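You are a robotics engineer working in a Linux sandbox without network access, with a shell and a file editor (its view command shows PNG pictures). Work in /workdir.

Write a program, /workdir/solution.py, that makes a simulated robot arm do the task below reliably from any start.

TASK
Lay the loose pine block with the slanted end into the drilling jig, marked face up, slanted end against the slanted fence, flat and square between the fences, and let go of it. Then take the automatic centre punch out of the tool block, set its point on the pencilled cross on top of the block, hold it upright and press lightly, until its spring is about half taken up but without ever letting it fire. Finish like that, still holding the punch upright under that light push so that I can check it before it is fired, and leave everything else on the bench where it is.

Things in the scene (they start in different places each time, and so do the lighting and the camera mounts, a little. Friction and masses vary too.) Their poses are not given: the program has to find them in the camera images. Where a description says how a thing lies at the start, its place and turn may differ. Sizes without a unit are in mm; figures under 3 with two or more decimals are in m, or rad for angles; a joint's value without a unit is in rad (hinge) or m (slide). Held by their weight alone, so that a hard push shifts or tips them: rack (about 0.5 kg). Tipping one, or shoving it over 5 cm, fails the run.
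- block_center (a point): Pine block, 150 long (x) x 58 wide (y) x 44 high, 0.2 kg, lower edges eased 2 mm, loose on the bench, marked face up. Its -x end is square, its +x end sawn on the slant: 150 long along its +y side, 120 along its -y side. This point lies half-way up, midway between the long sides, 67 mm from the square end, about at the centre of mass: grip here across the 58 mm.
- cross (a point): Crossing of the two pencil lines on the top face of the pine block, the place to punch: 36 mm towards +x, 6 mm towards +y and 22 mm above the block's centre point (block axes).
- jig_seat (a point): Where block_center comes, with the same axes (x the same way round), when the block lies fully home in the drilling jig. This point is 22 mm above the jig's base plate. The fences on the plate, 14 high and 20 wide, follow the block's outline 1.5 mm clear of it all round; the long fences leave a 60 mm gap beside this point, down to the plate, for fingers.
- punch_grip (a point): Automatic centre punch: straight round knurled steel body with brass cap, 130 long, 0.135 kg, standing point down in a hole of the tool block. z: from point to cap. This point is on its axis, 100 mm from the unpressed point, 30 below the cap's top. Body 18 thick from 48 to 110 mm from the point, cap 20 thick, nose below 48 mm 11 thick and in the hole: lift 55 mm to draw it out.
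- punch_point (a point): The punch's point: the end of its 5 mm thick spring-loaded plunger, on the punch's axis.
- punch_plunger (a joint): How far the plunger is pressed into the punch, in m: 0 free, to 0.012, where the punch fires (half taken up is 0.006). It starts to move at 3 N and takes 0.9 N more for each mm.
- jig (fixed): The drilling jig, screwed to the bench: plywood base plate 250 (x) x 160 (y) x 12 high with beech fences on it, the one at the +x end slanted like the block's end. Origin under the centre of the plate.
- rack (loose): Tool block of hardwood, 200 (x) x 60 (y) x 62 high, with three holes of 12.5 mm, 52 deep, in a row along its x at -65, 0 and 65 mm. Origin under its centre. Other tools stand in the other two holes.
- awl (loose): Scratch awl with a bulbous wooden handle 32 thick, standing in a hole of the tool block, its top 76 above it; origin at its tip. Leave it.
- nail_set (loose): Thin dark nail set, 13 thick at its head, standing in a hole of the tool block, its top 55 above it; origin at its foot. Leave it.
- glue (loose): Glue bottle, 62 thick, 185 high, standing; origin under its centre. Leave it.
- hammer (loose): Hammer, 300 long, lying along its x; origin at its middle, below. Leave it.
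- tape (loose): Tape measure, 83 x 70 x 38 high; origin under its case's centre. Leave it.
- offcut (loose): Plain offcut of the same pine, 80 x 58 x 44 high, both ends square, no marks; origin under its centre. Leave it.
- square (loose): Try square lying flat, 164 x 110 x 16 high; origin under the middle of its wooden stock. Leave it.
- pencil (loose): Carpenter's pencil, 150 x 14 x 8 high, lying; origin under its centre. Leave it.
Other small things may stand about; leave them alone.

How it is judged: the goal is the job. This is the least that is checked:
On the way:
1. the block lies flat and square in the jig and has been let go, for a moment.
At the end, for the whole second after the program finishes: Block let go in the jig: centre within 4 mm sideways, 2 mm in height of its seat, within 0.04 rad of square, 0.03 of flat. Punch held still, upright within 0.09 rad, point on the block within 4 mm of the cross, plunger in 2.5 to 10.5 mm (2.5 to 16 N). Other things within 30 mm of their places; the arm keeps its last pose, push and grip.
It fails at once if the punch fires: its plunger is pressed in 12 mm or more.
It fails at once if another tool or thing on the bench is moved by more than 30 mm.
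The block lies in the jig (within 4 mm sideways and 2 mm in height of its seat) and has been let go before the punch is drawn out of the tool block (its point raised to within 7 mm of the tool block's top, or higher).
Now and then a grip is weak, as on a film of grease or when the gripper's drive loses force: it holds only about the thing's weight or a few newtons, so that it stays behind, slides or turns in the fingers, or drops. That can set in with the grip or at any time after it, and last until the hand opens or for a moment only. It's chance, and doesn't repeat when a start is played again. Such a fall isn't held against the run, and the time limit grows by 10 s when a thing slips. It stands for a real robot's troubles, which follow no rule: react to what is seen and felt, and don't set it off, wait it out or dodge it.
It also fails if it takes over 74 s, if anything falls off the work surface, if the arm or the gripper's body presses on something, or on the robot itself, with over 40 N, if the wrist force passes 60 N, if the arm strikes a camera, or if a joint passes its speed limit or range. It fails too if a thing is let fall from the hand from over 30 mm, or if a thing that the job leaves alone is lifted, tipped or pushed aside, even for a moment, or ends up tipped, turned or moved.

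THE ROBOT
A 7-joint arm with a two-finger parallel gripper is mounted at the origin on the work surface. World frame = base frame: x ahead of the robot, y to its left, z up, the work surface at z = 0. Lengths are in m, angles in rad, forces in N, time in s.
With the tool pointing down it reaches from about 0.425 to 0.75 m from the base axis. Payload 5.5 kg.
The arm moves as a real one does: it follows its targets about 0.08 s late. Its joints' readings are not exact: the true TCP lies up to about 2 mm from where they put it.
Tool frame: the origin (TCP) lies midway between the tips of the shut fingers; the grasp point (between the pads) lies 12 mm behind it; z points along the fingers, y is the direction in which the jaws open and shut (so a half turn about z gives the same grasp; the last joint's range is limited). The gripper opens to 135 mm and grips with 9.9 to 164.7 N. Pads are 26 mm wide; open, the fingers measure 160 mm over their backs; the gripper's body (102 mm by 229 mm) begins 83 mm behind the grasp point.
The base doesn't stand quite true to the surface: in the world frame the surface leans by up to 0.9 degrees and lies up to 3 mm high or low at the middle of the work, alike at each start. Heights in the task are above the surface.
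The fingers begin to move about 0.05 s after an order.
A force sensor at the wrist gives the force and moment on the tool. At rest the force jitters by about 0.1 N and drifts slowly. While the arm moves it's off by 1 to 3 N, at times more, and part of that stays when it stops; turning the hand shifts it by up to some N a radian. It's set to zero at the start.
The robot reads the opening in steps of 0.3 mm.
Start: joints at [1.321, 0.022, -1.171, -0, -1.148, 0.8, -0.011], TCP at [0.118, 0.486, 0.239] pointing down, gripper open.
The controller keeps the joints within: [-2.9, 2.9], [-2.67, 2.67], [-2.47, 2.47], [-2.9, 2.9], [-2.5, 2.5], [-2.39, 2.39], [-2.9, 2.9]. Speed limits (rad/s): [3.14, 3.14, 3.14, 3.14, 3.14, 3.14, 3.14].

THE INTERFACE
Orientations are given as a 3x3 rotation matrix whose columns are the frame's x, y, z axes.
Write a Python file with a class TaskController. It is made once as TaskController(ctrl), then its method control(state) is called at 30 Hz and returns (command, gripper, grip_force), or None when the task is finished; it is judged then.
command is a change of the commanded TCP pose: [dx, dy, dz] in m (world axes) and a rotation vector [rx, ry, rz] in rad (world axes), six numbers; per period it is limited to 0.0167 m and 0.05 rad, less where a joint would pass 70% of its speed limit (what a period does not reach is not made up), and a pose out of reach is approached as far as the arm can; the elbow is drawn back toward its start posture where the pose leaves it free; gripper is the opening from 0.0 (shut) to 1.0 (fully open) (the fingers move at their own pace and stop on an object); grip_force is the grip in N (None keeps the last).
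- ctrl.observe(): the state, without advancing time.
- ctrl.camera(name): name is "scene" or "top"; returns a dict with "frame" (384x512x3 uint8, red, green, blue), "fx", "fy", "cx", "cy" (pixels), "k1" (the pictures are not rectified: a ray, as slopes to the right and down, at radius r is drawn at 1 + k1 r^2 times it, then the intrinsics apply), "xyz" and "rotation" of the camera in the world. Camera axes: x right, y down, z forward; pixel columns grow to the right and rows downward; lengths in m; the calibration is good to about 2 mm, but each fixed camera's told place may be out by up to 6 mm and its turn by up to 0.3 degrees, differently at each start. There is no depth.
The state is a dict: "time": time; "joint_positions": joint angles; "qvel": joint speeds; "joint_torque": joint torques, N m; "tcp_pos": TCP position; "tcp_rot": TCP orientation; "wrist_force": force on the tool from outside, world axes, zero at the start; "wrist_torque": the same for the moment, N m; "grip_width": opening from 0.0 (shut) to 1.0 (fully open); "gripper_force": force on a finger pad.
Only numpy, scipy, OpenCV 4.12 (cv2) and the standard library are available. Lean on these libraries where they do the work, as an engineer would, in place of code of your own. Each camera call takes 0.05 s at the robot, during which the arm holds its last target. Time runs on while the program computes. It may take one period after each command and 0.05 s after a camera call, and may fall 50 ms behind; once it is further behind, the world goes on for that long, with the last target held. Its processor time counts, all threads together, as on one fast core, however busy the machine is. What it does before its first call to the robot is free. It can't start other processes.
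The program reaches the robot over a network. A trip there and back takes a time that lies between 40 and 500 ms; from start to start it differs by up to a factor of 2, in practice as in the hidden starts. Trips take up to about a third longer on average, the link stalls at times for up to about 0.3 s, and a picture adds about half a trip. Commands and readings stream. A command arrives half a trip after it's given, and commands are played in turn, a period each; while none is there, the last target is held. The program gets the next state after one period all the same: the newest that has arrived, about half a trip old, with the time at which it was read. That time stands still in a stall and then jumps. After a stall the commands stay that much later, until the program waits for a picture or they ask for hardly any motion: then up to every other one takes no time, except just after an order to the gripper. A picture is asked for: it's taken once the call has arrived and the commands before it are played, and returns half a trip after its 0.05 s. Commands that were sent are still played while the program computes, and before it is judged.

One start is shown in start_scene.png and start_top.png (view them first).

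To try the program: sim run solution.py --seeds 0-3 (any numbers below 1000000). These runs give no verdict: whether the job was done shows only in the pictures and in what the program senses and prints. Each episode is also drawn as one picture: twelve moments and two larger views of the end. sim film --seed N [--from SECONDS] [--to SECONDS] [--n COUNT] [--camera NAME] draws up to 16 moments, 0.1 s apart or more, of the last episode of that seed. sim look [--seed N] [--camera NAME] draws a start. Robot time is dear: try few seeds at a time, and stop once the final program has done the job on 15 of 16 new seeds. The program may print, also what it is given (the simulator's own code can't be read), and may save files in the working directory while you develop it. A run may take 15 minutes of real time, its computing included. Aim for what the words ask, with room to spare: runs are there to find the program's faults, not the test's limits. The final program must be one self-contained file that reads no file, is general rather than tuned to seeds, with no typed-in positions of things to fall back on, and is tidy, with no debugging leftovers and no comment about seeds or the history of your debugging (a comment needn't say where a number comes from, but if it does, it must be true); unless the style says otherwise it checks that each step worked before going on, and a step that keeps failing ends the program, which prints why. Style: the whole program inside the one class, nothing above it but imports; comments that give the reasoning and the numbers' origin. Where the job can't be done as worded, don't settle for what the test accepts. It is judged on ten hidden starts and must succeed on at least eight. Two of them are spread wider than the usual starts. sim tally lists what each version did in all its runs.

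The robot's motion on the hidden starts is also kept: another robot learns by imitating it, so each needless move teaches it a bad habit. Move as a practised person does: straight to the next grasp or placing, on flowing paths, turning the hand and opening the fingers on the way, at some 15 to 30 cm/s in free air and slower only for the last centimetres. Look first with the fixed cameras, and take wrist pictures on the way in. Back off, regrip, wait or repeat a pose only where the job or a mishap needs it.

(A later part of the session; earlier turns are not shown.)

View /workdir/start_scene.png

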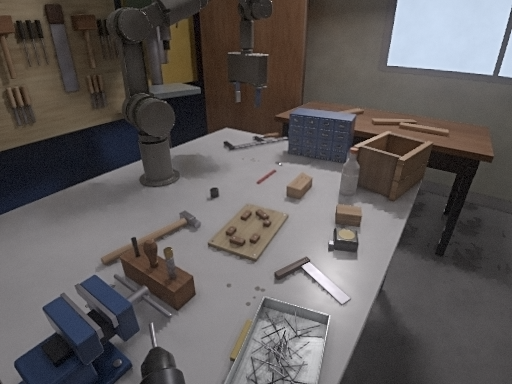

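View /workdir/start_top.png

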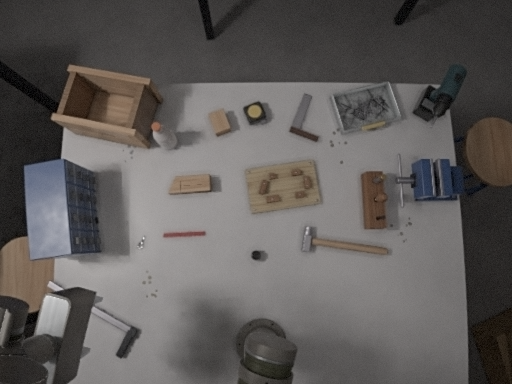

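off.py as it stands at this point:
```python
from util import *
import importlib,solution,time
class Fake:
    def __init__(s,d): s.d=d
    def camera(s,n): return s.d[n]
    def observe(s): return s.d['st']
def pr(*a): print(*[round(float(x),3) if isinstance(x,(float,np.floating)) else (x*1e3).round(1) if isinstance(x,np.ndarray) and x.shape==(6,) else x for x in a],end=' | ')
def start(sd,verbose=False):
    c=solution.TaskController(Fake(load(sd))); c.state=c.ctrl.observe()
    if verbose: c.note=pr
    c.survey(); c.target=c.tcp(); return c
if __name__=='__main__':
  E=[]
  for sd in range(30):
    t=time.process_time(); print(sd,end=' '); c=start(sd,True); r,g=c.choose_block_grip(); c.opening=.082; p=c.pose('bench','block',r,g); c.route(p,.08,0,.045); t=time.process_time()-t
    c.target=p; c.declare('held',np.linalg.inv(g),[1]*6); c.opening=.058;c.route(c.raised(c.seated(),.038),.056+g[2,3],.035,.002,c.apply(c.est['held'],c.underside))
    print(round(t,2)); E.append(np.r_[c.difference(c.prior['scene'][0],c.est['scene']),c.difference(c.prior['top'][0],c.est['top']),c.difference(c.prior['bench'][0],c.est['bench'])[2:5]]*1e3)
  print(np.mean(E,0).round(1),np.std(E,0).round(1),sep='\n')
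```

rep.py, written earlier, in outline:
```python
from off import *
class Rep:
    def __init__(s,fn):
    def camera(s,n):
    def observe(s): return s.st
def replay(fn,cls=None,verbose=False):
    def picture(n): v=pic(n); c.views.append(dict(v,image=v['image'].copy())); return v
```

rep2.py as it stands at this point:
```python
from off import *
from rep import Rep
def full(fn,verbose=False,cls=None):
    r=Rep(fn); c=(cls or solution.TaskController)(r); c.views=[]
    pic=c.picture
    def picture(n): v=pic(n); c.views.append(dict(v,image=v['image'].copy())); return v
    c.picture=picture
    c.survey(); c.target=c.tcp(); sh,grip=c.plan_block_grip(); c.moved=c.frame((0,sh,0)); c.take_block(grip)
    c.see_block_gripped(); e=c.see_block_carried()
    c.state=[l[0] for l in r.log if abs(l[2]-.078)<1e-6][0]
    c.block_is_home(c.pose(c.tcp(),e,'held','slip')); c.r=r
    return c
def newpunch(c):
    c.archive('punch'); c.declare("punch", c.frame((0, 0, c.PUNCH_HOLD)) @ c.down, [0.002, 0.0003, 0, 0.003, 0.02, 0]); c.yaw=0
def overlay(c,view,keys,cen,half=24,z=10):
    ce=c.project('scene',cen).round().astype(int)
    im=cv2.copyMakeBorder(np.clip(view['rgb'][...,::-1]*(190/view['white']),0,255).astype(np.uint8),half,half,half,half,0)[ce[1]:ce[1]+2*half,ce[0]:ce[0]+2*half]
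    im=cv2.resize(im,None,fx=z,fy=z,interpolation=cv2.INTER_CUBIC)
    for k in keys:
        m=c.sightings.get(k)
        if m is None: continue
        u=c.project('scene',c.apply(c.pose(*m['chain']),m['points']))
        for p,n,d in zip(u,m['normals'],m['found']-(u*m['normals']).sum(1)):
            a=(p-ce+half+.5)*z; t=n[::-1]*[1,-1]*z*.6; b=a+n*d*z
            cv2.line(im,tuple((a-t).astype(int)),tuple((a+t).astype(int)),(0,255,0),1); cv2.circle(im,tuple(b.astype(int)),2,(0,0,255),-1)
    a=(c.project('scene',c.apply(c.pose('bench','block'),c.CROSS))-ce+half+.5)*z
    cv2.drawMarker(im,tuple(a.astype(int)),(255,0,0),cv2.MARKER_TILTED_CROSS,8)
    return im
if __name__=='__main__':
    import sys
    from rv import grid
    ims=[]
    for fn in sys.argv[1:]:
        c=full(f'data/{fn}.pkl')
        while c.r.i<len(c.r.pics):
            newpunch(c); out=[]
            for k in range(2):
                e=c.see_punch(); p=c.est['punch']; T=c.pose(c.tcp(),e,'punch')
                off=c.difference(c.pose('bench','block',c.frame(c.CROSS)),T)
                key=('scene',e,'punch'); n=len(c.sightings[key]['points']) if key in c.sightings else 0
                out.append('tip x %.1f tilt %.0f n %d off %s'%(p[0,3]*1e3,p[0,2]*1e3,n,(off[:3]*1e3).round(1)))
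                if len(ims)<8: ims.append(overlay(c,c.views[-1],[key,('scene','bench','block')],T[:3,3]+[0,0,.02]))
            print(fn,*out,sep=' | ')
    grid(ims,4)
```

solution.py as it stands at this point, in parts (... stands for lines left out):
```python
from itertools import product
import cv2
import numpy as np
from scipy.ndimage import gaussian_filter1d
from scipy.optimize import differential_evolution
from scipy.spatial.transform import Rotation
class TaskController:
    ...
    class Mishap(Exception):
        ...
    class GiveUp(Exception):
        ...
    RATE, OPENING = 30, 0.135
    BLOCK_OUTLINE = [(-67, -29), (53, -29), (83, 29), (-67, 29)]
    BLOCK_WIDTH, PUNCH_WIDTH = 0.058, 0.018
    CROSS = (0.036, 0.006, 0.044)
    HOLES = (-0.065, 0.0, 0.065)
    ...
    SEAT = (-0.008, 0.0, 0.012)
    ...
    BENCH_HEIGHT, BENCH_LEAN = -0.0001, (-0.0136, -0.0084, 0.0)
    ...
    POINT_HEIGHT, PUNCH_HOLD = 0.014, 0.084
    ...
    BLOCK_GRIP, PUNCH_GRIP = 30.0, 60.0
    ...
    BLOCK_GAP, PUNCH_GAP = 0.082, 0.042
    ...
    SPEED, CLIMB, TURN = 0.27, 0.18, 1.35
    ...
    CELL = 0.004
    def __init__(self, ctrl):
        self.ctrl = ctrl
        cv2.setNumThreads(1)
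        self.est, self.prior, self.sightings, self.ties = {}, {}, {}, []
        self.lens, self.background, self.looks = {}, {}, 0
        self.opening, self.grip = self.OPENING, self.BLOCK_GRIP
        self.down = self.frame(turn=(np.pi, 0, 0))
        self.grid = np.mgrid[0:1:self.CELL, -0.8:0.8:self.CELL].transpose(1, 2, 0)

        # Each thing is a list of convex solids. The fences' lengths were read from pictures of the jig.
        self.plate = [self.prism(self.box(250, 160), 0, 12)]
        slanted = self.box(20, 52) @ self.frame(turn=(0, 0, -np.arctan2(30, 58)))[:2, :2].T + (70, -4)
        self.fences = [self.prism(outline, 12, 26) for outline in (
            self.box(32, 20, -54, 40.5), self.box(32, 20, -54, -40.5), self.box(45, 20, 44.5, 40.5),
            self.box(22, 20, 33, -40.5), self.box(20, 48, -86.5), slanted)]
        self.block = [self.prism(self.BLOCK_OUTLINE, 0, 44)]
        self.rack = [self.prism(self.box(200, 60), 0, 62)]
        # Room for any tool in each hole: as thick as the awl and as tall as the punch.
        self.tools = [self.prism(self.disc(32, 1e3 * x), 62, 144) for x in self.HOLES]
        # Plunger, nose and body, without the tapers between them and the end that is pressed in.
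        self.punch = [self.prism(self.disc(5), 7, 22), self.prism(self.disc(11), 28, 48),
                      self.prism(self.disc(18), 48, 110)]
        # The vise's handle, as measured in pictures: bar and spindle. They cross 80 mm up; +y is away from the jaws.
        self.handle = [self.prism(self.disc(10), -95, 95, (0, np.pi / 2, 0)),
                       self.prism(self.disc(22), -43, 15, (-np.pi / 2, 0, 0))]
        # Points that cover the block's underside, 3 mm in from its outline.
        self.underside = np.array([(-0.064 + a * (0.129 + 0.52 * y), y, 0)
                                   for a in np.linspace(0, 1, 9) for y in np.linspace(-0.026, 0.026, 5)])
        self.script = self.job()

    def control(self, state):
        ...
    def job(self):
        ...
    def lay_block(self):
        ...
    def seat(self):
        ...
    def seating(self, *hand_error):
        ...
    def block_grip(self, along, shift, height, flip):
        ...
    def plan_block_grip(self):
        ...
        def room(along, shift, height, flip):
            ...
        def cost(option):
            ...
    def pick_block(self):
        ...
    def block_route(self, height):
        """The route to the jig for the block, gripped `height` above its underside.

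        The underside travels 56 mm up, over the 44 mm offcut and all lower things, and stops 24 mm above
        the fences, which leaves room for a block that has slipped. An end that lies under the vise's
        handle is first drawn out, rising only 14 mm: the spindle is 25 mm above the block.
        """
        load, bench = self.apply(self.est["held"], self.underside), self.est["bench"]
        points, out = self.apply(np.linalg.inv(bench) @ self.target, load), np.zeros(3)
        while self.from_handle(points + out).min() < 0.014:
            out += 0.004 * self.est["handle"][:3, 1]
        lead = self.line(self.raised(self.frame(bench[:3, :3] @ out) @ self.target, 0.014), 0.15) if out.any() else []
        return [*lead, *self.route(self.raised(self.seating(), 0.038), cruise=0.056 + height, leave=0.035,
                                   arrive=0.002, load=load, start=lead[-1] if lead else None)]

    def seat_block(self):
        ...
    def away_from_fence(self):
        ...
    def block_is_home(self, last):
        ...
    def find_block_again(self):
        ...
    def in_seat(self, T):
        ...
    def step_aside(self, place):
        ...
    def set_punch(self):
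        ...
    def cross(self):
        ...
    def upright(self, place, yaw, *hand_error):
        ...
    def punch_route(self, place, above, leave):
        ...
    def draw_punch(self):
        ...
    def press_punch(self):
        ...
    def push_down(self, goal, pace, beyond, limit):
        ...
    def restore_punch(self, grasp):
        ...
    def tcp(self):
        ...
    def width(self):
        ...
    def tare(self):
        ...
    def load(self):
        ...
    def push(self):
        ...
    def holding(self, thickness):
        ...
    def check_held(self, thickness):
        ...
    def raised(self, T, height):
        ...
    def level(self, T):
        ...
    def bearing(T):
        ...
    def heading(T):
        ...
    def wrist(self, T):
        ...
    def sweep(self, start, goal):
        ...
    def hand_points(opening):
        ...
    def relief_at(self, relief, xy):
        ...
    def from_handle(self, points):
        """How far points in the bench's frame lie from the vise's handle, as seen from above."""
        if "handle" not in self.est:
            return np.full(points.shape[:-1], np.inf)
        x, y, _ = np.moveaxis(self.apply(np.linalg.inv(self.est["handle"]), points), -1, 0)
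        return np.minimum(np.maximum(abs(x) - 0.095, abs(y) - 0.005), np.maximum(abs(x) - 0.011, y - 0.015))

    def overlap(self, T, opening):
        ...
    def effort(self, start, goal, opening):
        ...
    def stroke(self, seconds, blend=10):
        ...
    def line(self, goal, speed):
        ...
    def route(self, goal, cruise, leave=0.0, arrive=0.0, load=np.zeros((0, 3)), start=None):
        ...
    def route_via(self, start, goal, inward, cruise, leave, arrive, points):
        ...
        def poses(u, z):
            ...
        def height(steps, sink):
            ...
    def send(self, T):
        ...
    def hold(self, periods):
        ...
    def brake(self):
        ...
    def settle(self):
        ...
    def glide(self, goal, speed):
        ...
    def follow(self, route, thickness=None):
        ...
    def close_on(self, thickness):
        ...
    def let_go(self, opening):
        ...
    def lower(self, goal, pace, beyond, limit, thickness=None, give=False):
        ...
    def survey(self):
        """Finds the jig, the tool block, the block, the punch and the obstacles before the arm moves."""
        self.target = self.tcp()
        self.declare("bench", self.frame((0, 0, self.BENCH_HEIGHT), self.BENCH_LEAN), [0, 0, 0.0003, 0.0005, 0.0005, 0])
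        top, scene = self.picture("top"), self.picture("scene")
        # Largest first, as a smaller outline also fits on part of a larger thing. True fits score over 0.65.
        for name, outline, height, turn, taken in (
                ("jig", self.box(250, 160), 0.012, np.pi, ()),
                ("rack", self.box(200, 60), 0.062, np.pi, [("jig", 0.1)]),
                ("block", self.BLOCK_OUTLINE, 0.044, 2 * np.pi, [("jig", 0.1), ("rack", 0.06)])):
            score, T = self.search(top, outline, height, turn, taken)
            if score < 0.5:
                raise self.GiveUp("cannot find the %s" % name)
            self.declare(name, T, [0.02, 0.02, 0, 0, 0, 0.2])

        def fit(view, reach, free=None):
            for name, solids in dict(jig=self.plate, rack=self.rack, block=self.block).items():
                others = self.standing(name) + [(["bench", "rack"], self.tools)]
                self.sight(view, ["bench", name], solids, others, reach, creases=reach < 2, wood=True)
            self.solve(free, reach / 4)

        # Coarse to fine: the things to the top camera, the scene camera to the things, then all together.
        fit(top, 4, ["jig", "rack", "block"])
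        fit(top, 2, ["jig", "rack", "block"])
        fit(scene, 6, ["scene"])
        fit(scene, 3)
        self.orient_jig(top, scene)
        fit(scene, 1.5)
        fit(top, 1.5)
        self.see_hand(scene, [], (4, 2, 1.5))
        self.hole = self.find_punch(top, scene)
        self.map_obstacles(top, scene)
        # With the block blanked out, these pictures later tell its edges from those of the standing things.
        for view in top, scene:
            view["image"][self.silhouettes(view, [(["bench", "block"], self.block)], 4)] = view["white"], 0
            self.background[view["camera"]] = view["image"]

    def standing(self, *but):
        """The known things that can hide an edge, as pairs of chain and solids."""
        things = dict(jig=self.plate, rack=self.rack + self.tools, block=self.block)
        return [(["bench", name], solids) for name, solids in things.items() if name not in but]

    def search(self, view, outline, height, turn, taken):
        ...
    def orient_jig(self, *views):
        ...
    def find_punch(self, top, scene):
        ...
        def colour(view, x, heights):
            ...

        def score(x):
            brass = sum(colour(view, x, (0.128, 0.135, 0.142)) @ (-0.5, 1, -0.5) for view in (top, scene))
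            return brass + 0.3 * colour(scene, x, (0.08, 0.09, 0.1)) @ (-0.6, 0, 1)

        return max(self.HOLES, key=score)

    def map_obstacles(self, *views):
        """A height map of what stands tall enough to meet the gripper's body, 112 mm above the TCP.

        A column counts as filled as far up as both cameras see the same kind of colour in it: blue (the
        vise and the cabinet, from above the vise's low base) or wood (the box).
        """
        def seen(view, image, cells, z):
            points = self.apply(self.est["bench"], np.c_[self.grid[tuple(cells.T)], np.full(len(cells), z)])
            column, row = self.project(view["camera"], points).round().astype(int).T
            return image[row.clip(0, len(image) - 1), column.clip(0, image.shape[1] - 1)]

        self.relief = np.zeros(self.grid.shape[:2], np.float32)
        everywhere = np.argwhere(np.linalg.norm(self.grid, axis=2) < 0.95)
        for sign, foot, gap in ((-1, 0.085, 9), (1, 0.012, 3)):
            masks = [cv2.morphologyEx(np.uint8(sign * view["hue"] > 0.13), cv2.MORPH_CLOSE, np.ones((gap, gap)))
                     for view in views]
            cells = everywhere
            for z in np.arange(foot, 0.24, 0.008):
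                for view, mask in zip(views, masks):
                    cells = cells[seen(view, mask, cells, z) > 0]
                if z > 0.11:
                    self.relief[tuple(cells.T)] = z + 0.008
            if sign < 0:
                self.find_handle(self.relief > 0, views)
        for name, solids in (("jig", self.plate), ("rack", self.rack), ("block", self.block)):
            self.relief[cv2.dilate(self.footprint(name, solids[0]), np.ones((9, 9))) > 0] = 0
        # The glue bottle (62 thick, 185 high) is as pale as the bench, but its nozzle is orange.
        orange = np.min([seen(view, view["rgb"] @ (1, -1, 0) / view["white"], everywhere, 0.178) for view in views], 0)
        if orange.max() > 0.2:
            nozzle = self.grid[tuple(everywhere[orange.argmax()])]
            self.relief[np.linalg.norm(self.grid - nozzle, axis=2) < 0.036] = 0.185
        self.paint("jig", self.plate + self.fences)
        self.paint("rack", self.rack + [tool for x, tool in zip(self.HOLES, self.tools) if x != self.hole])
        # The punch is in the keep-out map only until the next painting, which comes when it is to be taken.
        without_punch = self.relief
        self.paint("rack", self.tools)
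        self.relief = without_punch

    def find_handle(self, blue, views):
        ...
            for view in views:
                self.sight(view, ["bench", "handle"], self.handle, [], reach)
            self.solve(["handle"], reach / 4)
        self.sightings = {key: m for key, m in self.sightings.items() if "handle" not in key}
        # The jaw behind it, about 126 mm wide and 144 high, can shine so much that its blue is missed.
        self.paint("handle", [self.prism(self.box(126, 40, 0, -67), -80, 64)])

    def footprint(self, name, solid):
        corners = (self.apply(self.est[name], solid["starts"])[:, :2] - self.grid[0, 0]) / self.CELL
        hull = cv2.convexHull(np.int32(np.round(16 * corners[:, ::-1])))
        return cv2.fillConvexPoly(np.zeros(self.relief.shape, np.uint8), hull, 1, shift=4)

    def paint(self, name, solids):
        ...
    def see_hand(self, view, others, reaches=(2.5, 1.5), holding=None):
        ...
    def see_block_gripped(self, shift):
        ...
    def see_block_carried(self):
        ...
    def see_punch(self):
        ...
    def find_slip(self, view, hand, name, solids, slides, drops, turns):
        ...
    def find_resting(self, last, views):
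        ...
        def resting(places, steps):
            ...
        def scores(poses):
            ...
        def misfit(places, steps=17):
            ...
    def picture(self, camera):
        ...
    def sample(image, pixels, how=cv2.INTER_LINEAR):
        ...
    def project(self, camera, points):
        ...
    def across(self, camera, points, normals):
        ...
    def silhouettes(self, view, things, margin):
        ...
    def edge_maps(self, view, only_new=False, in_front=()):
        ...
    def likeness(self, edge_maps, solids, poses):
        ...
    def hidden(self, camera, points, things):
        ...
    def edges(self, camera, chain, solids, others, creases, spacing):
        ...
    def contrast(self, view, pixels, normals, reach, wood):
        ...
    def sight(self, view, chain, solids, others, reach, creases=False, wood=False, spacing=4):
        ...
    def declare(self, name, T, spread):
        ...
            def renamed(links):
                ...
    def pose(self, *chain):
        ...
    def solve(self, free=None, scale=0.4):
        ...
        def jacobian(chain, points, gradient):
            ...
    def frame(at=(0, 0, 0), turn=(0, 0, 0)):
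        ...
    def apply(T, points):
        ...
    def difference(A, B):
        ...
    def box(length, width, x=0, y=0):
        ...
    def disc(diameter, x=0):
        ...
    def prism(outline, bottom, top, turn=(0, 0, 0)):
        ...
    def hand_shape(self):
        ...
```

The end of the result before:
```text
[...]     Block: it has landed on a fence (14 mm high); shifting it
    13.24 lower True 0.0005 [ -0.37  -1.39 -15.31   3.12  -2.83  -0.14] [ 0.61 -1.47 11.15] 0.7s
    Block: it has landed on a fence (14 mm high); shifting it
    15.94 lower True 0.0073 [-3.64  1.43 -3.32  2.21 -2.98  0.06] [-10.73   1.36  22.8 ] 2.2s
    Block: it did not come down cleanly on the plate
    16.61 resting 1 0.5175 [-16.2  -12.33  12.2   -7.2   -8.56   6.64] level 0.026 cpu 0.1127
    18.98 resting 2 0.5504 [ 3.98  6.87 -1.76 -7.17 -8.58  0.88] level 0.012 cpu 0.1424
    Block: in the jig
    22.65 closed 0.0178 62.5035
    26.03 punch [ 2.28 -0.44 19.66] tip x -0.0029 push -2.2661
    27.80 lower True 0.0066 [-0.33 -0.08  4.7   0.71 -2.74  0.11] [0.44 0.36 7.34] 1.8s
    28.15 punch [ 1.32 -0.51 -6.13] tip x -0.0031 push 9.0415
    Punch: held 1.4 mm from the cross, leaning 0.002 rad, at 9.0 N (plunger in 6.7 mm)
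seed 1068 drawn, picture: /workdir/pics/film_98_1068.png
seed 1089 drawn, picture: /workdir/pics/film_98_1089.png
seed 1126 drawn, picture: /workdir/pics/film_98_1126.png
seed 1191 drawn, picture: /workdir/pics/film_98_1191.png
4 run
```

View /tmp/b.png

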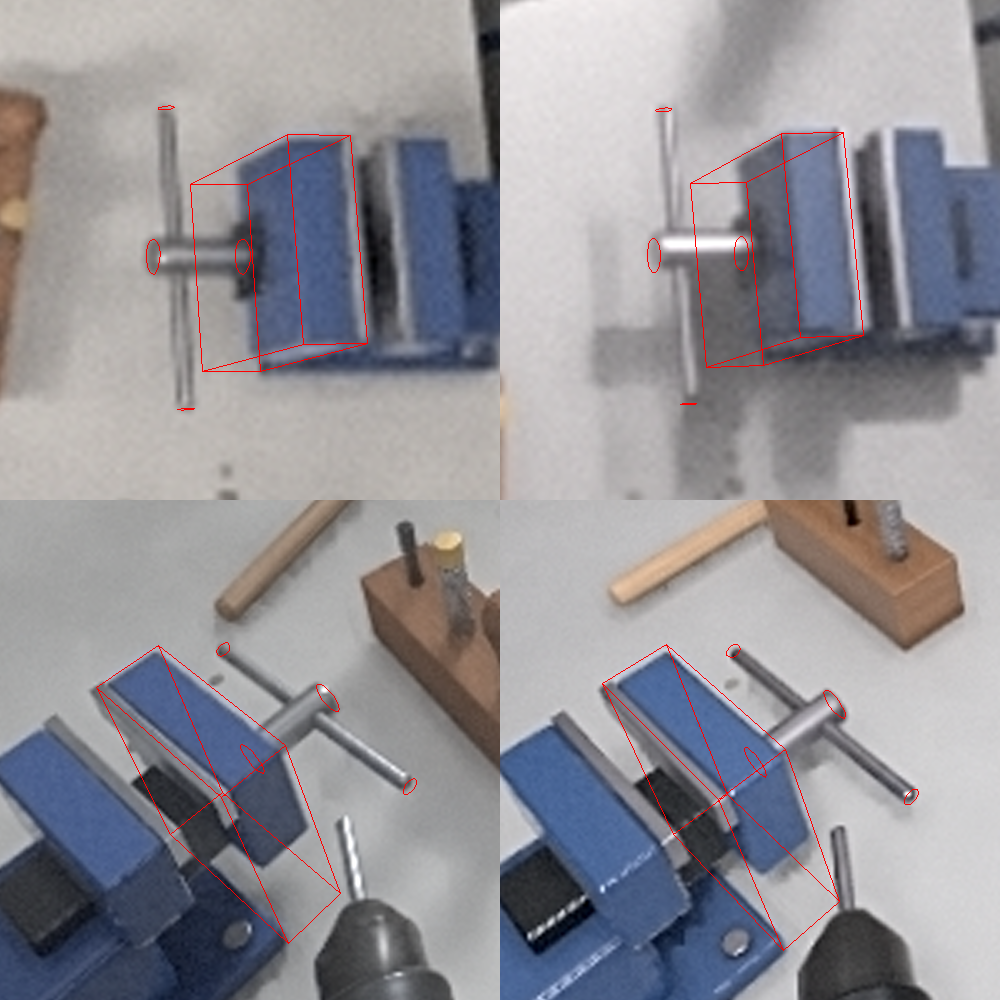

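```bash
cd /workdir && cat t18.py; cat rv.py; cat util.py
```

View /workdir/pics/film_98_1089.png

```text
from t15 import *
import v5,multiprocessing as mp,io,contextlib,os
LOGS=[('g%d'%s,0,None) for s in (103,107,29,5,9,10,11,13,14,15,17)]+[('h8',.05,0),('h12',.05,0),('h4',-.02,0),('h17',0,0),('i24',0,0),('i26',0,0),('i20',0,0)]
def make(w1=1,w=1,wb=1,ct=.003,dz=0,sz=.002):
    class C(v5.TaskController):
        def declare(s,n,T,sp):
            if n in('top','scene'): sp=[ct]*3+[.003]*3
            if n=='slip' and sp[2]==.002: sp=[.0005,0,sz,0,5*sz,0]
            super().declare(n,T,sp)
        def sight(s,view,chain,*a,**k):
            super().sight(view,chain,*a,**k); key=(view['camera'],*(l for l in chain if isinstance(l,str)))
            if key in s.sightings:
                if key[-1].startswith('hand'): s.sightings[key]['weight']*=w1 if key[-1]=='hand 1' else w
                if 'held' in key: s.sightings[key]['weight']*=wb
        def hand_shape(s):
            a,b=super().hand_shape()
            if dz:
                p=a[0]; p=dict(p,starts=p['starts']+[0,0,dz],ends=p['ends']+[0,0,dz],offsets=p['offsets']+p['normals'][:,2]*dz); a=[p]+a[1:]
            return a,b
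    return C
def one(fn,sh,cls,ims=None):
    r=Rep(f'data/{fn}.pkl'); use=[2,4] if fn in('g107','i20') else [2,3]; r.pics=[r.pics[i] for i in [0,1]+use]
    c=cls(r); c.state=r.log[0][0]; V=[]; pic=c.picture
    def picture(n): v=pic(n); V.append(v); return v
    c.picture=picture
    c.survey(); B=c.pose('bench','block'); S0=c.seat()
    grip=c.frame((0,0,.016),(0,0,0 if r.pics[2][2]['tcp_rot'][:,0]@B[:3,0]>0 else np.pi))@c.down
    c.declare("held", np.linalg.inv(grip), [0.01, 0.0002, 0.005, 0.003, 0.02, 0.003]); c.declare("slip", np.eye(4), [0] * 6)
    def ov():
        if ims is not None: ims.append(overlay(c,V[-1],[k for k in c.sightings if 'hand %d'%c.looks in k],c.tcp()[:3,3]+[0,0,.1],66,5))
    ov(); c.see_block_gripped(c.frame((0,sh,0))); ov(); e=c.see_block_carried(); ov()
    if 'truth' in r.est: T=r.est['truth']
    else: c.state=[l[0] for l in r.log if l[0]['time']>r.pics[3][2]['time'] and l[2]>0][0]; T=c.tcp()
    last=c.pose(T,e,'held','slip')
    return np.r_[c.difference(c.seat(),last)[:2],c.difference(S0,last)[:2]]*1e3
def ev(kw):
    with contextlib.redirect_stdout(io.StringIO()): E=np.array([one(f,sh,make(**kw)) for f,sh,_ in LOGS])
    n=np.hypot(E[:,0],E[:,1])
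    return '%-46s truth %.2f weak %.2f first %.1f  %s'%(kw,np.sqrt((n[:11]**2).mean()),np.sqrt((n[11:]**2).mean()),np.sqrt((E[:,2:]**2).sum(1).mean()),n.round(1))
if __name__=='__main__':
    with mp.Pool(4) as p: print(*p.map(ev,eval(sys.argv[1])),sep='\n')
    ims=[]; one('h12',.05,make(6,6),ims); one('g29',0,make(1,1),ims); grid(ims,3)
from util import *
import sys
def crops(fn,half=55,z=4):
    log,pics,est=pickle.load(open(fn,'rb')); ims=[]
    for n,d,st,i in pics[2:]:
        if n!='scene': continue
        u=proj(d,st['tcp_pos']+[0,0,.03]).astype(int)
        f=cv2.copyMakeBorder(d['frame'],half,half,half,half,0)[u[1]:u[1]+2*half,u[0]:u[0]+2*half,::-1]
        ims.append(cv2.resize(f,None,fx=z,fy=z,interpolation=cv2.INTER_CUBIC))
    return ims
def grid(ims,n,fn='/tmp/a.png'):
    ims=ims+[ims[0]*0]*(-len(ims)%n); cv2.imwrite(fn,np.vstack([np.hstack(ims[i:i+n]) for i in range(0,len(ims),n)]))
def trace(fn,a,b,step=1):
    log=pickle.load(open(fn,'rb'))[0]
    for st,T,o,g in log[::step]:
        if a<=st['time']<=b: print('%.2f'%st['time'],(T[:3,3]*1e3).round(1),((st['tcp_pos']-T[:3,3])*1e3).round(1),st['wrist_force'].round(1),st['wrist_torque'].round(2),round(o*1e3),round(st['grip_width']*135,1),round(st['gripper_force'],1))
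import pickle,cv2,numpy as np
from scipy.spatial.transform import Rotation as Ro
np.set_printoptions(precision=4,suppress=True,linewidth=200)
def load(s): return pickle.load(open(f'/workdir/data/s{s}.pkl','rb'))
def proj(c,P):
    q=(np.asarray(P,float)-c['xyz'])@c['rotation']; n=q[...,:2]/q[...,2:]
    n=n*(1+c['k1']*(n**2).sum(-1,keepdims=True))
    return n*[c['fx'],c['fy']]+[c['cx'],c['cy']]
def ortho(c,z,x0=0.25,x1=0.95,y0=-0.7,y1=0.7,r=0.001):
    X,Y=np.meshgrid(np.arange(x1,x0,-r),np.arange(y1,y0,-r),indexing='ij')
    u=proj(c,np.dstack([X,Y,X*0+z])).astype(np.float32)
    return cv2.remap(c['frame'],u[...,0],u[...,1],cv2.INTER_CUBIC)
```

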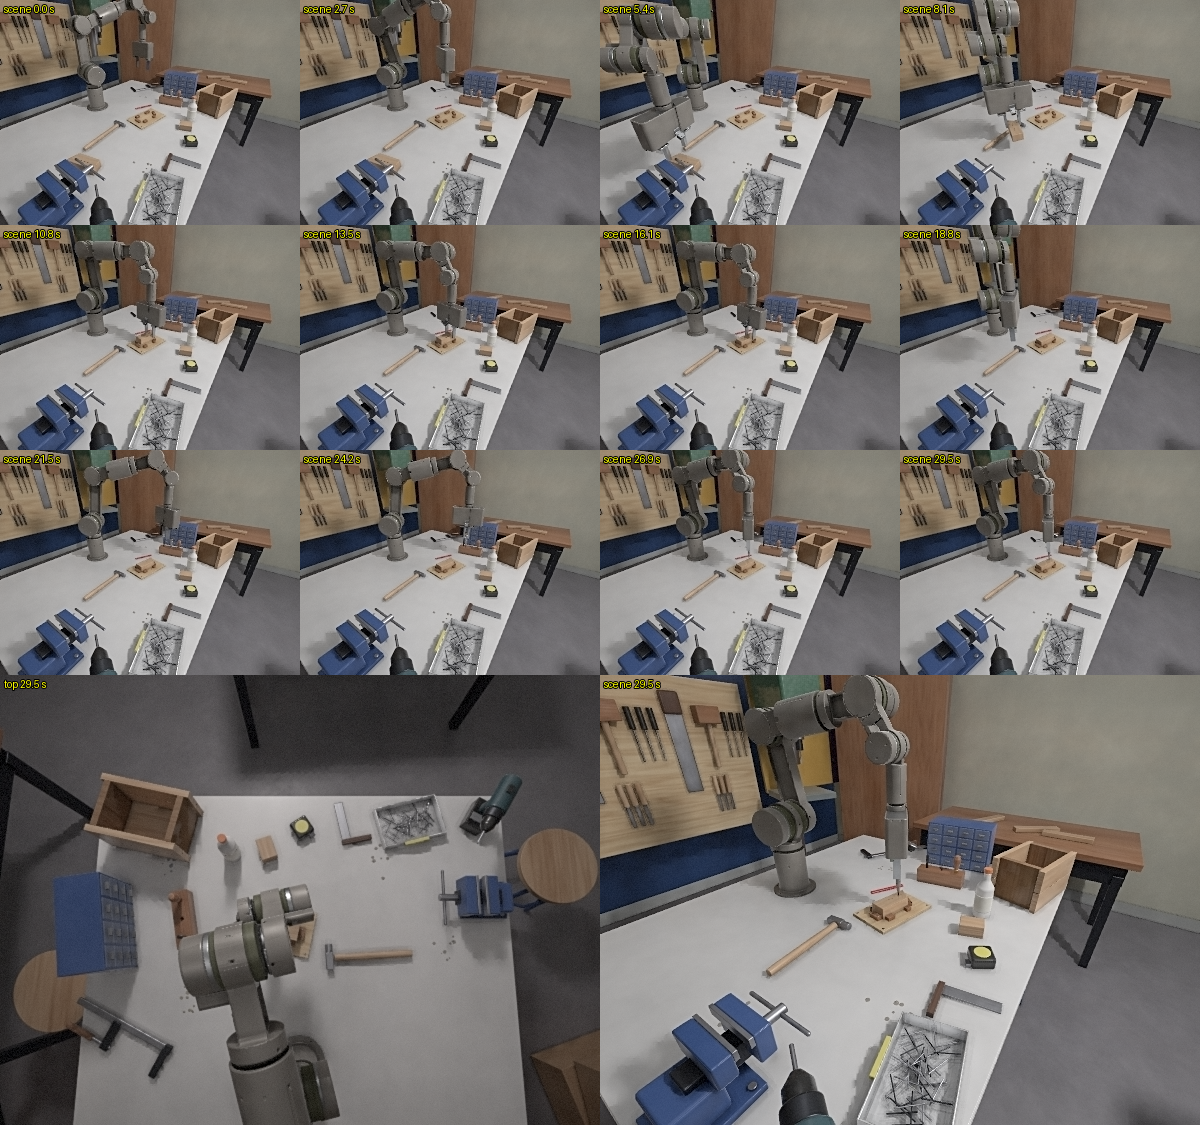

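```bash
cd /workdir && sed -n 1,40p t15.py; grep -n "class Rep" -A8 t*.py | head -30; grep -n "def overlay" -A16 *.py | head -30
```

```text
from off import *
from rep import Rep
from rep2 import overlay
from rv import grid
import sys
def aim(fn,use=None,cls=None,ims=None,verbose=False):
    r=Rep(fn); use=use or ([2,4] if '107' in fn else [2,3])
    r.pics=[r.pics[i] for i in [0,1]+use]
    c=(cls or solution.TaskController)(r); c.state=r.log[0][0]; V=[]; pic=c.picture
    def picture(n): v=pic(n); V.append(v); return v
    c.picture=picture
    c.survey(); B=c.pose('bench','block')
    st=r.pics[r.i][2]; flip=0 if st['tcp_rot'][:,0]@B[:3,0]>0 else np.pi
    grip=c.frame((0,0,.016),(0,0,flip))@c.down; S0=c.seat()
    def show(tag):
        if verbose: print(tag,'cam',(c.difference(c.prior['scene'][0],c.est['scene'])*1e3).round(1),'top',(c.difference(c.prior['top'][0],c.est['top'])*1e3).round(1),'seat',(c.difference(S0,c.seat())*1e3).round(1)[:3],'held',(c.difference(c.prior['held'][0],c.est['held'])*1e3).round(1)[[0,2,4]] if 'held' in c.est else '','hand',(c.difference(np.eye(4),c.est['hand %d'%c.looks])*1e3).round(1))
    show('s')
    for k in use[:-1]:
        c.declare("held", np.linalg.inv(grip), [0.01, 0.0002, 0.005, 0.003, 0.02, 0.003]); c.declare("slip", np.eye(4), [0] * 6)
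        c.see_block_gripped(np.eye(4)); show('g')
        h='hand %d'%c.looks
        if ims is not None: ims.append(overlay(c,V[-1],[k for k in c.sightings if h in k],c.tcp()[:3,3]+[0,0,.1],50,8))
    e=c.see_block_carried(); show('c')
    if ims is not None: ims.append(overlay(c,V[-1],[k for k in c.sightings if e in k],c.tcp()[:3,3]+[0,0,.08],66,6)[:800,:800] if 0 else cv2.resize(overlay(c,V[-1],[k for k in c.sightings if e in k],c.tcp()[:3,3]+[0,0,.08],66,6),(800,800)))
    c.err=c.difference(c.seat(),c.pose(r.est['truth'],e,'held','slip'))*1e3
    return c
if __name__=='__main__':
    ims=[]
    for use in ([2,4],[3,4],[2,3,4]): print(use,aim('data/g107.pkl',use,ims=ims,verbose=True).err[:3])
    grid(ims[:4],2)
    for sd in (103,5,9,10,11,13,14,15,17): print(sd,aim(f'data/g{sd}.pkl').err.round(1)[[0,1,2,5]])
rep2.py:15:def overlay(c,view,keys,cen,half=24,z=10):
rep2.py-16-    ce=c.project('scene',cen).round().astype(int)
rep2.py-17-    im=cv2.copyMakeBorder(np.clip(view['rgb'][...,::-1]*(190/view['white']),0,255).astype(np.uint8),half,half,half,half,0)[ce[1]:ce[1]+2*half,ce[0]:ce[0]+2*half]
rep2.py-18-    im=cv2.resize(im,None,fx=z,fy=z,interpolation=cv2.INTER_CUBIC)
rep2.py-19-    for k in keys:
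rep2.py-20-        m=c.sightings.get(k)
rep2.py-21-        if m is None: continue
rep2.py-22-        u=c.project('scene',c.apply(c.pose(*m['chain']),m['points']))
rep2.py-23-        for p,n,d in zip(u,m['normals'],m['found']-(u*m['normals']).sum(1)):
rep2.py-24-            a=(p-ce+half+.5)*z; t=n[::-1]*[1,-1]*z*.6; b=a+n*d*z
rep2.py-25-            cv2.line(im,tuple((a-t).astype(int)),tuple((a+t).astype(int)),(0,255,0),1); cv2.circle(im,tuple(b.astype(int)),2,(0,0,255),-1)
rep2.py-26-    a=(c.project('scene',c.apply(c.pose('bench','block'),c.CROSS))-ce+half+.5)*z
rep2.py-27-    cv2.drawMarker(im,tuple(a.astype(int)),(255,0,0),cv2.MARKER_TILTED_CROSS,8)
rep2.py-28-    return im
rep2.py-29-if __name__=='__main__':
rep2.py-30-    import sys
rep2.py-31-    from rv import grid
```

```bash
cd /workdir && cp solution.py v8.py && python3 - <<'E'
s=open('solution.py').read()
def rep(a,b):
    global s
    assert s.count(a)==1,(s.count(a),a); s=s.replace(a,b)
rep('''        # The vise's handle, as measured in pictures: bar and spindle. They cross 80 mm up; +y is away from the jaws.
''','''        # The front of the vise, as measured in pictures: its handle's bar and spindle, which cross at the
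        # origin, 80 mm up, and the jaw on their -y side.
''')
rep('''-43, 15, (-np.pi / 2, 0, 0))]
''','''-43, 15, (-np.pi / 2, 0, 0))]
        self.jaw = [self.prism(self.box(126, 40, 0, -67), -80, 64)]
''')
rep('''        fit(scene, 3)
        self.orient_jig(top, scene)
''','''        fit(scene, 3)
        self.find_vise(top, scene)
        fit(top, 2)
        fit(scene, 3)
        self.orient_jig(top, scene)
''')
rep('''        things = dict(jig=self.plate, rack=self.rack + self.tools, block=self.block)
        return [(["bench", name], solids) for name, solids in things.items() if name not in but]
''','''        things = dict(jig=self.plate, rack=self.rack + self.tools, block=self.block, vise=self.handle + self.jaw)
        return [(["bench", name], solids) for name, solids in things.items() if name in self.est and name not in but]
''')
a=s.index('    def map_obstacles('); b=s.index('    def footprint(')
s=s[:a]+'''    def seen(self, view, image, cells, z):
        """What an image shows at height z over cells of the bench."""
        points = self.apply(self.est["bench"], np.c_[self.grid[tuple(cells.T)], np.full(len(cells), z)])
        column, row = self.project(view["camera"], points).round().astype(int).T
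        return image[row.clip(0, len(image) - 1), column.clip(0, image.shape[1] - 1)]

    def carve(self, views, blue):
        """A height map of what stands tall enough to meet the gripper's body, 112 mm above the TCP.

        A column counts as filled as far up as both cameras see the same kind of colour in it: blue (the
        vise and the cabinet, from above the vise's low base) or wood (the box).
        """
        sign, foot, gap = (-1, 0.085, 9) if blue else (1, 0.012, 3)
        masks = [cv2.morphologyEx(np.uint8(sign * view["hue"] > 0.13), cv2.MORPH_CLOSE, np.ones((gap, gap)))
                 for view in views]
        relief, cells = np.zeros(self.grid.shape[:2], np.float32), self.cells
        for z in np.arange(foot, 0.24, 0.008):
            for view, mask in zip(views, masks):
                cells = cells[self.seen(view, mask, cells, z) > 0]
            if z > 0.11:
                relief[tuple(cells.T)] = z + 0.008
        return relief

    def find_vise(self, *views):
        """The vise's steel handle juts out over the bench. Too grey for the map, it is found by its edges.

        It is looked for 70 to 180 mm from the middle of each blue thing, on the side that faces the work.
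        """
        blue = self.carve(views, blue=True) > 0
        count, labels = cv2.connectedComponents(cv2.dilate(np.uint8(blue), np.ones((17, 17))))
        middles = [self.grid[labels == k].mean(0) for k in range(1, count) if blue[labels == k].sum() > 150]
        if not middles:
            return
        steps = np.arange(-0.024, 0.025, 0.004), np.arange(0.07, 0.18, 0.003)
        poses = np.array([self.frame((x + aside, y - np.copysign(ahead, y), 0.08), (0, 0, np.pi * (y > 0)))
                          for (x, y), aside, ahead in product(middles, *steps)])
        scores = sum(self.likeness(self.edge_maps(view), self.handle, self.est["bench"] @ poses) for view in views)
        self.dbg = scores/2, poses
        # The handle scores about 0.58 a view, the cabinet's drawers up to 0.4.
        if scores.max() > 0.45 * len(views):
            self.declare("vise", poses[scores.argmax()], [0.004, 0.004, 0.003, 0, 0, 0.02])

    def map_obstacles(self, *views):
        """The height map: the carved shapes, and in their place the known things where those were found."""
        self.relief = np.maximum(self.carve(views, blue=True), self.carve(views, blue=False))
        for name, solids in (("jig", self.plate), ("rack", self.rack), ("block", self.block)):
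            self.relief[cv2.dilate(self.footprint(name, solids[0]), np.ones((9, 9))) > 0] = 0
        # The glue bottle (62 thick, 185 high) is as pale as the bench, but its nozzle is orange.
        orange = np.min([self.seen(view, view["rgb"] @ (1, -1, 0) / view["white"], self.cells, 0.178)
                         for view in views], 0)
        if orange.max() > 0.2:
            nozzle = self.grid[tuple(self.cells[orange.argmax()])]
            self.relief[np.linalg.norm(self.grid - nozzle, axis=2) < 0.036] = 0.185
        if "vise" in self.est:
            for reach in (2, 1.2):
                for view in views:
                    self.sight(view, ["bench", "vise"], self.handle, [], reach)
                self.solve(["vise"], reach / 4)
            # Shiny steel gives edges that are too unsure to place the cameras by. Shine can also hide the jaw's blue.
            self.sightings = {key: m for key, m in self.sightings.items() if "vise" not in key}
            self.paint("vise", self.jaw)
        self.paint("jig", self.plate + self.fences)
        self.paint("rack", self.rack + [tool for x, tool in zip(self.HOLES, self.tools) if x != self.hole])
        # The punch is in the keep-out map only until the next painting, which comes when it is to be taken.
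        without_punch = self.relief
        self.paint("rack", self.tools)
        self.relief = without_punch

'''+s[b:]
rep('''.transpose(1, 2, 0)
''','''.transpose(1, 2, 0)
        self.cells = np.argwhere(np.linalg.norm(self.grid, axis=2) < 0.95)
''')
s=s.replace('self.est["handle"]','self.est["vise"]').replace('"handle" not in self.est','"vise" not in self.est')
open('solution.py','w').write(s)
E
cat > t33.py <<'E'
from off import *
from rep import Rep
from rep2 import overlay
from rv import grid
import v8,sys,io,contextlib,multiprocessing as mp
def one(fn,cls,ims=None,verbose=False):
    r=Rep(f'data/{fn}.pkl'); use=[2,4] if fn in('g107','i20') else [2,3]; r.pics=[r.pics[i] for i in [0,1]+use]
    c=cls(r); c.state=r.log[0][0]; V=[]; pic=c.picture
    def picture(n): v=pic(n); V.append(v); return v
    c.picture=picture
    c.survey(); B=c.pose('bench','block'); S0=c.seat()
    def show(tag):
        if verbose: print(tag,'cam',(c.difference(c.prior['scene'][0],c.est['scene'])*1e3).round(1),'top',(c.difference(c.prior['top'][0],c.est['top'])*1e3).round(1),'seat',(c.difference(S0,c.seat())*1e3).round(1)[:3],'held',(c.difference(c.prior['held'][0],c.est['held'])*1e3).round(1)[[0,2,4]] if 'held' in c.est else '','hand',(c.difference(np.eye(4),c.est['hand %d'%c.looks])*1e3).round(1))
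    st=r.pics[2][2]; at=c.apply(np.linalg.inv(B),st['tcp_pos'])
    grip=c.frame((round(at[0]/.012)*.012,0,at[2].round(3)),(0,0,0 if st['tcp_rot'][:,0]@B[:3,0]>0 else np.pi))@c.down
    show('s')
    if ims is not None: ims.append(overlay(c,V[1],[k for k in c.sightings if k[0]=='scene' and 'block' in k],B[:3,3],66,5))
    c.declare("held", np.linalg.inv(grip), [0.01, 0.0002, 0.005, 0.003, 0.02, 0.003]); c.declare("slip", np.eye(4), [0] * 6)
    def ov():
        if ims is not None: ims.append(overlay(c,V[-1],[k for k in c.sightings if 'hand %d'%c.looks in k],c.tcp()[:3,3]+[0,0,.07],66,5))
    c.see_block_gripped(at[1]); ov(); show('g'); e=c.see_block_carried(); ov(); show('c')
    if 'truth' in r.est: T=r.est['truth']
    else: c.state=[l[0] for l in r.log if l[0]['time']>r.pics[3][2]['time'] and l[2]>0][0]; T=c.tcp()
    last=c.pose(T,e,'held','slip')
    return c.difference(c.seat(),last)[[0,1,2,5]]*1e3
K=['k1191','k1089','k1126','k1068','j8','j214','h8','h12','h4']; G=['g%d'%s for s in (103,107,29,5,9,10,11,13,14,15,17)]
def both(f):
    with contextlib.redirect_stdout(io.StringIO()): return [one(f,m.TaskController) for m in(v8,solution)]
if __name__=='__main__':
    with mp.Pool(4) as p: R=np.array(p.map(both,K+G))
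    for f,r in zip(K+G,R): print(f,r[0].round(1),r[1].round(1))
    print(np.sqrt((R[len(K):,:,:2]**2).sum(2).mean(0)))
    ims=[]
    for f in K[:2]: one(f,solution.TaskController,ims,True)
    grid(ims,3)
E
OMP_NUM_THREADS=1 python3 t33.py
```

View /tmp/a.png

```text
k1191 [-0.  -3.2  2.  -0.1] [ 0.1 -3.1  2.  -0.2]
k1089 [-3.9 -6.3  3.8 -0.1] [-2.9 -5.7  3.6 -1.8]
k1126 [-0.1 -0.1  0.3  0. ] [ 0.  -0.1  0.3 -0. ]
k1068 [ 0.  -0.3  2.  -1.4] [-0.1 -0.4  1.9  0.2]
j8 [ 0.2 -0.2  0.   1. ] [ 0.2 -0.2 -0.   1.3]
j214 [ 0.4  0.   3.  -0.3] [ 0.4  0.   3.  -0.3]
h8 [ 0.1 -0.1 -0.1  0.1] [ 0.1 -0.1 -0.2  0.3]
h12 [-0.8 -0.6  2.2  1.6] [-0.8 -0.5  2.2  1.6]
h4 [ 0.7 -0.1  0.6 -0.7] [ 0.7 -0.1  0.6 -0.8]
g103 [ 0.3 -0.5  1.4  0.5] [ 0.3 -0.5  1.4  0.5]
g107 [ 0.8 -0.2 -0.1  0. ] [ 0.7 -0.2 -0.1  0.1]
g29 [ 2.2  2.2 -0.   1.8] [ 2.2  2.2 -0.   1.7]
g5 [ 1.7 -0.9  6.1  2.5] [ 1.7 -0.9  6.1  2.5]
g9 [1.1 0.3 0.3 1.4] [1.1 0.3 0.4 1.5]
g10 [-0.4 -1.3  0.4  2. ] [-0.4 -1.3  0.4  2. ]
g11 [-0.5 -0.1  1.5  0.4] [-0.2  0.1  1.7  1.8]
g13 [ 1.4 -0.6  2.9  0.8] [ 1.4 -0.6  2.9  0.8]
g14 [-1.4 -0.8  1.  -0.2] [-1.6 -0.8  1.  -0.3]
g15 [ 1.1 -0.4 -0.   0.8] [ 1.1 -0.4 -0.   0.9]
g17 [-1.4 -0.9  3.1  3. ] [-1.4 -0.7  3.1  4.2]
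[1.5514 1.5616]
s cam [-0.4 -3.9  0.9  0.5  1.8 -1. ] top [-0.3  0.9 -2.4 -1.  -0.3 -0.3] seat [0. 0. 0.] held  hand [ 0.1 -0.1  0.4 -2.3  0.7 -0.7]
g cam [ 1.7  0.4 -1.1  2.2  1.7 -3.4] top [ 1.  -1.  -1.9  1.2  0.9 -2.8] seat [-2.6 -5.   0.1] held [-3.5 -0.   2.5] hand [ 0.   0.6 -0.5 -0.9 -3.3 -2. ]
c cam [ 1.   2.4  1.   3.3  2.  -2.9] top [ 1.3 -1.  -0.4  1.3  1.  -2.9] seat [-3.  -5.3 -0. ] held [-3.2  0.5  3.8] hand [-0.1  0.4 -1.3 -0.6 -0.6 -0.5]
s cam [ 0.7  0.6 -1.1  4.6 -1.6  2.7] top [-0.7  1.5 -3.5 -1.7  0.7  0.1] seat [0. 0. 0.] held  hand [-0.  -0.   0.3  1.4 -0.6 -0. ]
g cam [ 1.3  2.8 -0.6  6.1 -1.3  1.2] top [-0.7  0.8 -3.4 -0.8  0.7 -2.1] seat [ 0.1 -1.6 -0.1] held [-2.6 -1.2  2.4] hand [ 0.2 -0.  -0.4  0.6  0.1 -0.1]
c cam [ 0.8  3.6 -0.3  5.5 -0.5  0.7] top [ 0.1  0.2 -1.8 -0.   1.1 -2.1] seat [-1.  -3.6 -0.1] held [-3.9 -0.1  0.2] hand [ 0.1 -0.5 -2.   0.8 -2.  -0.7]
```

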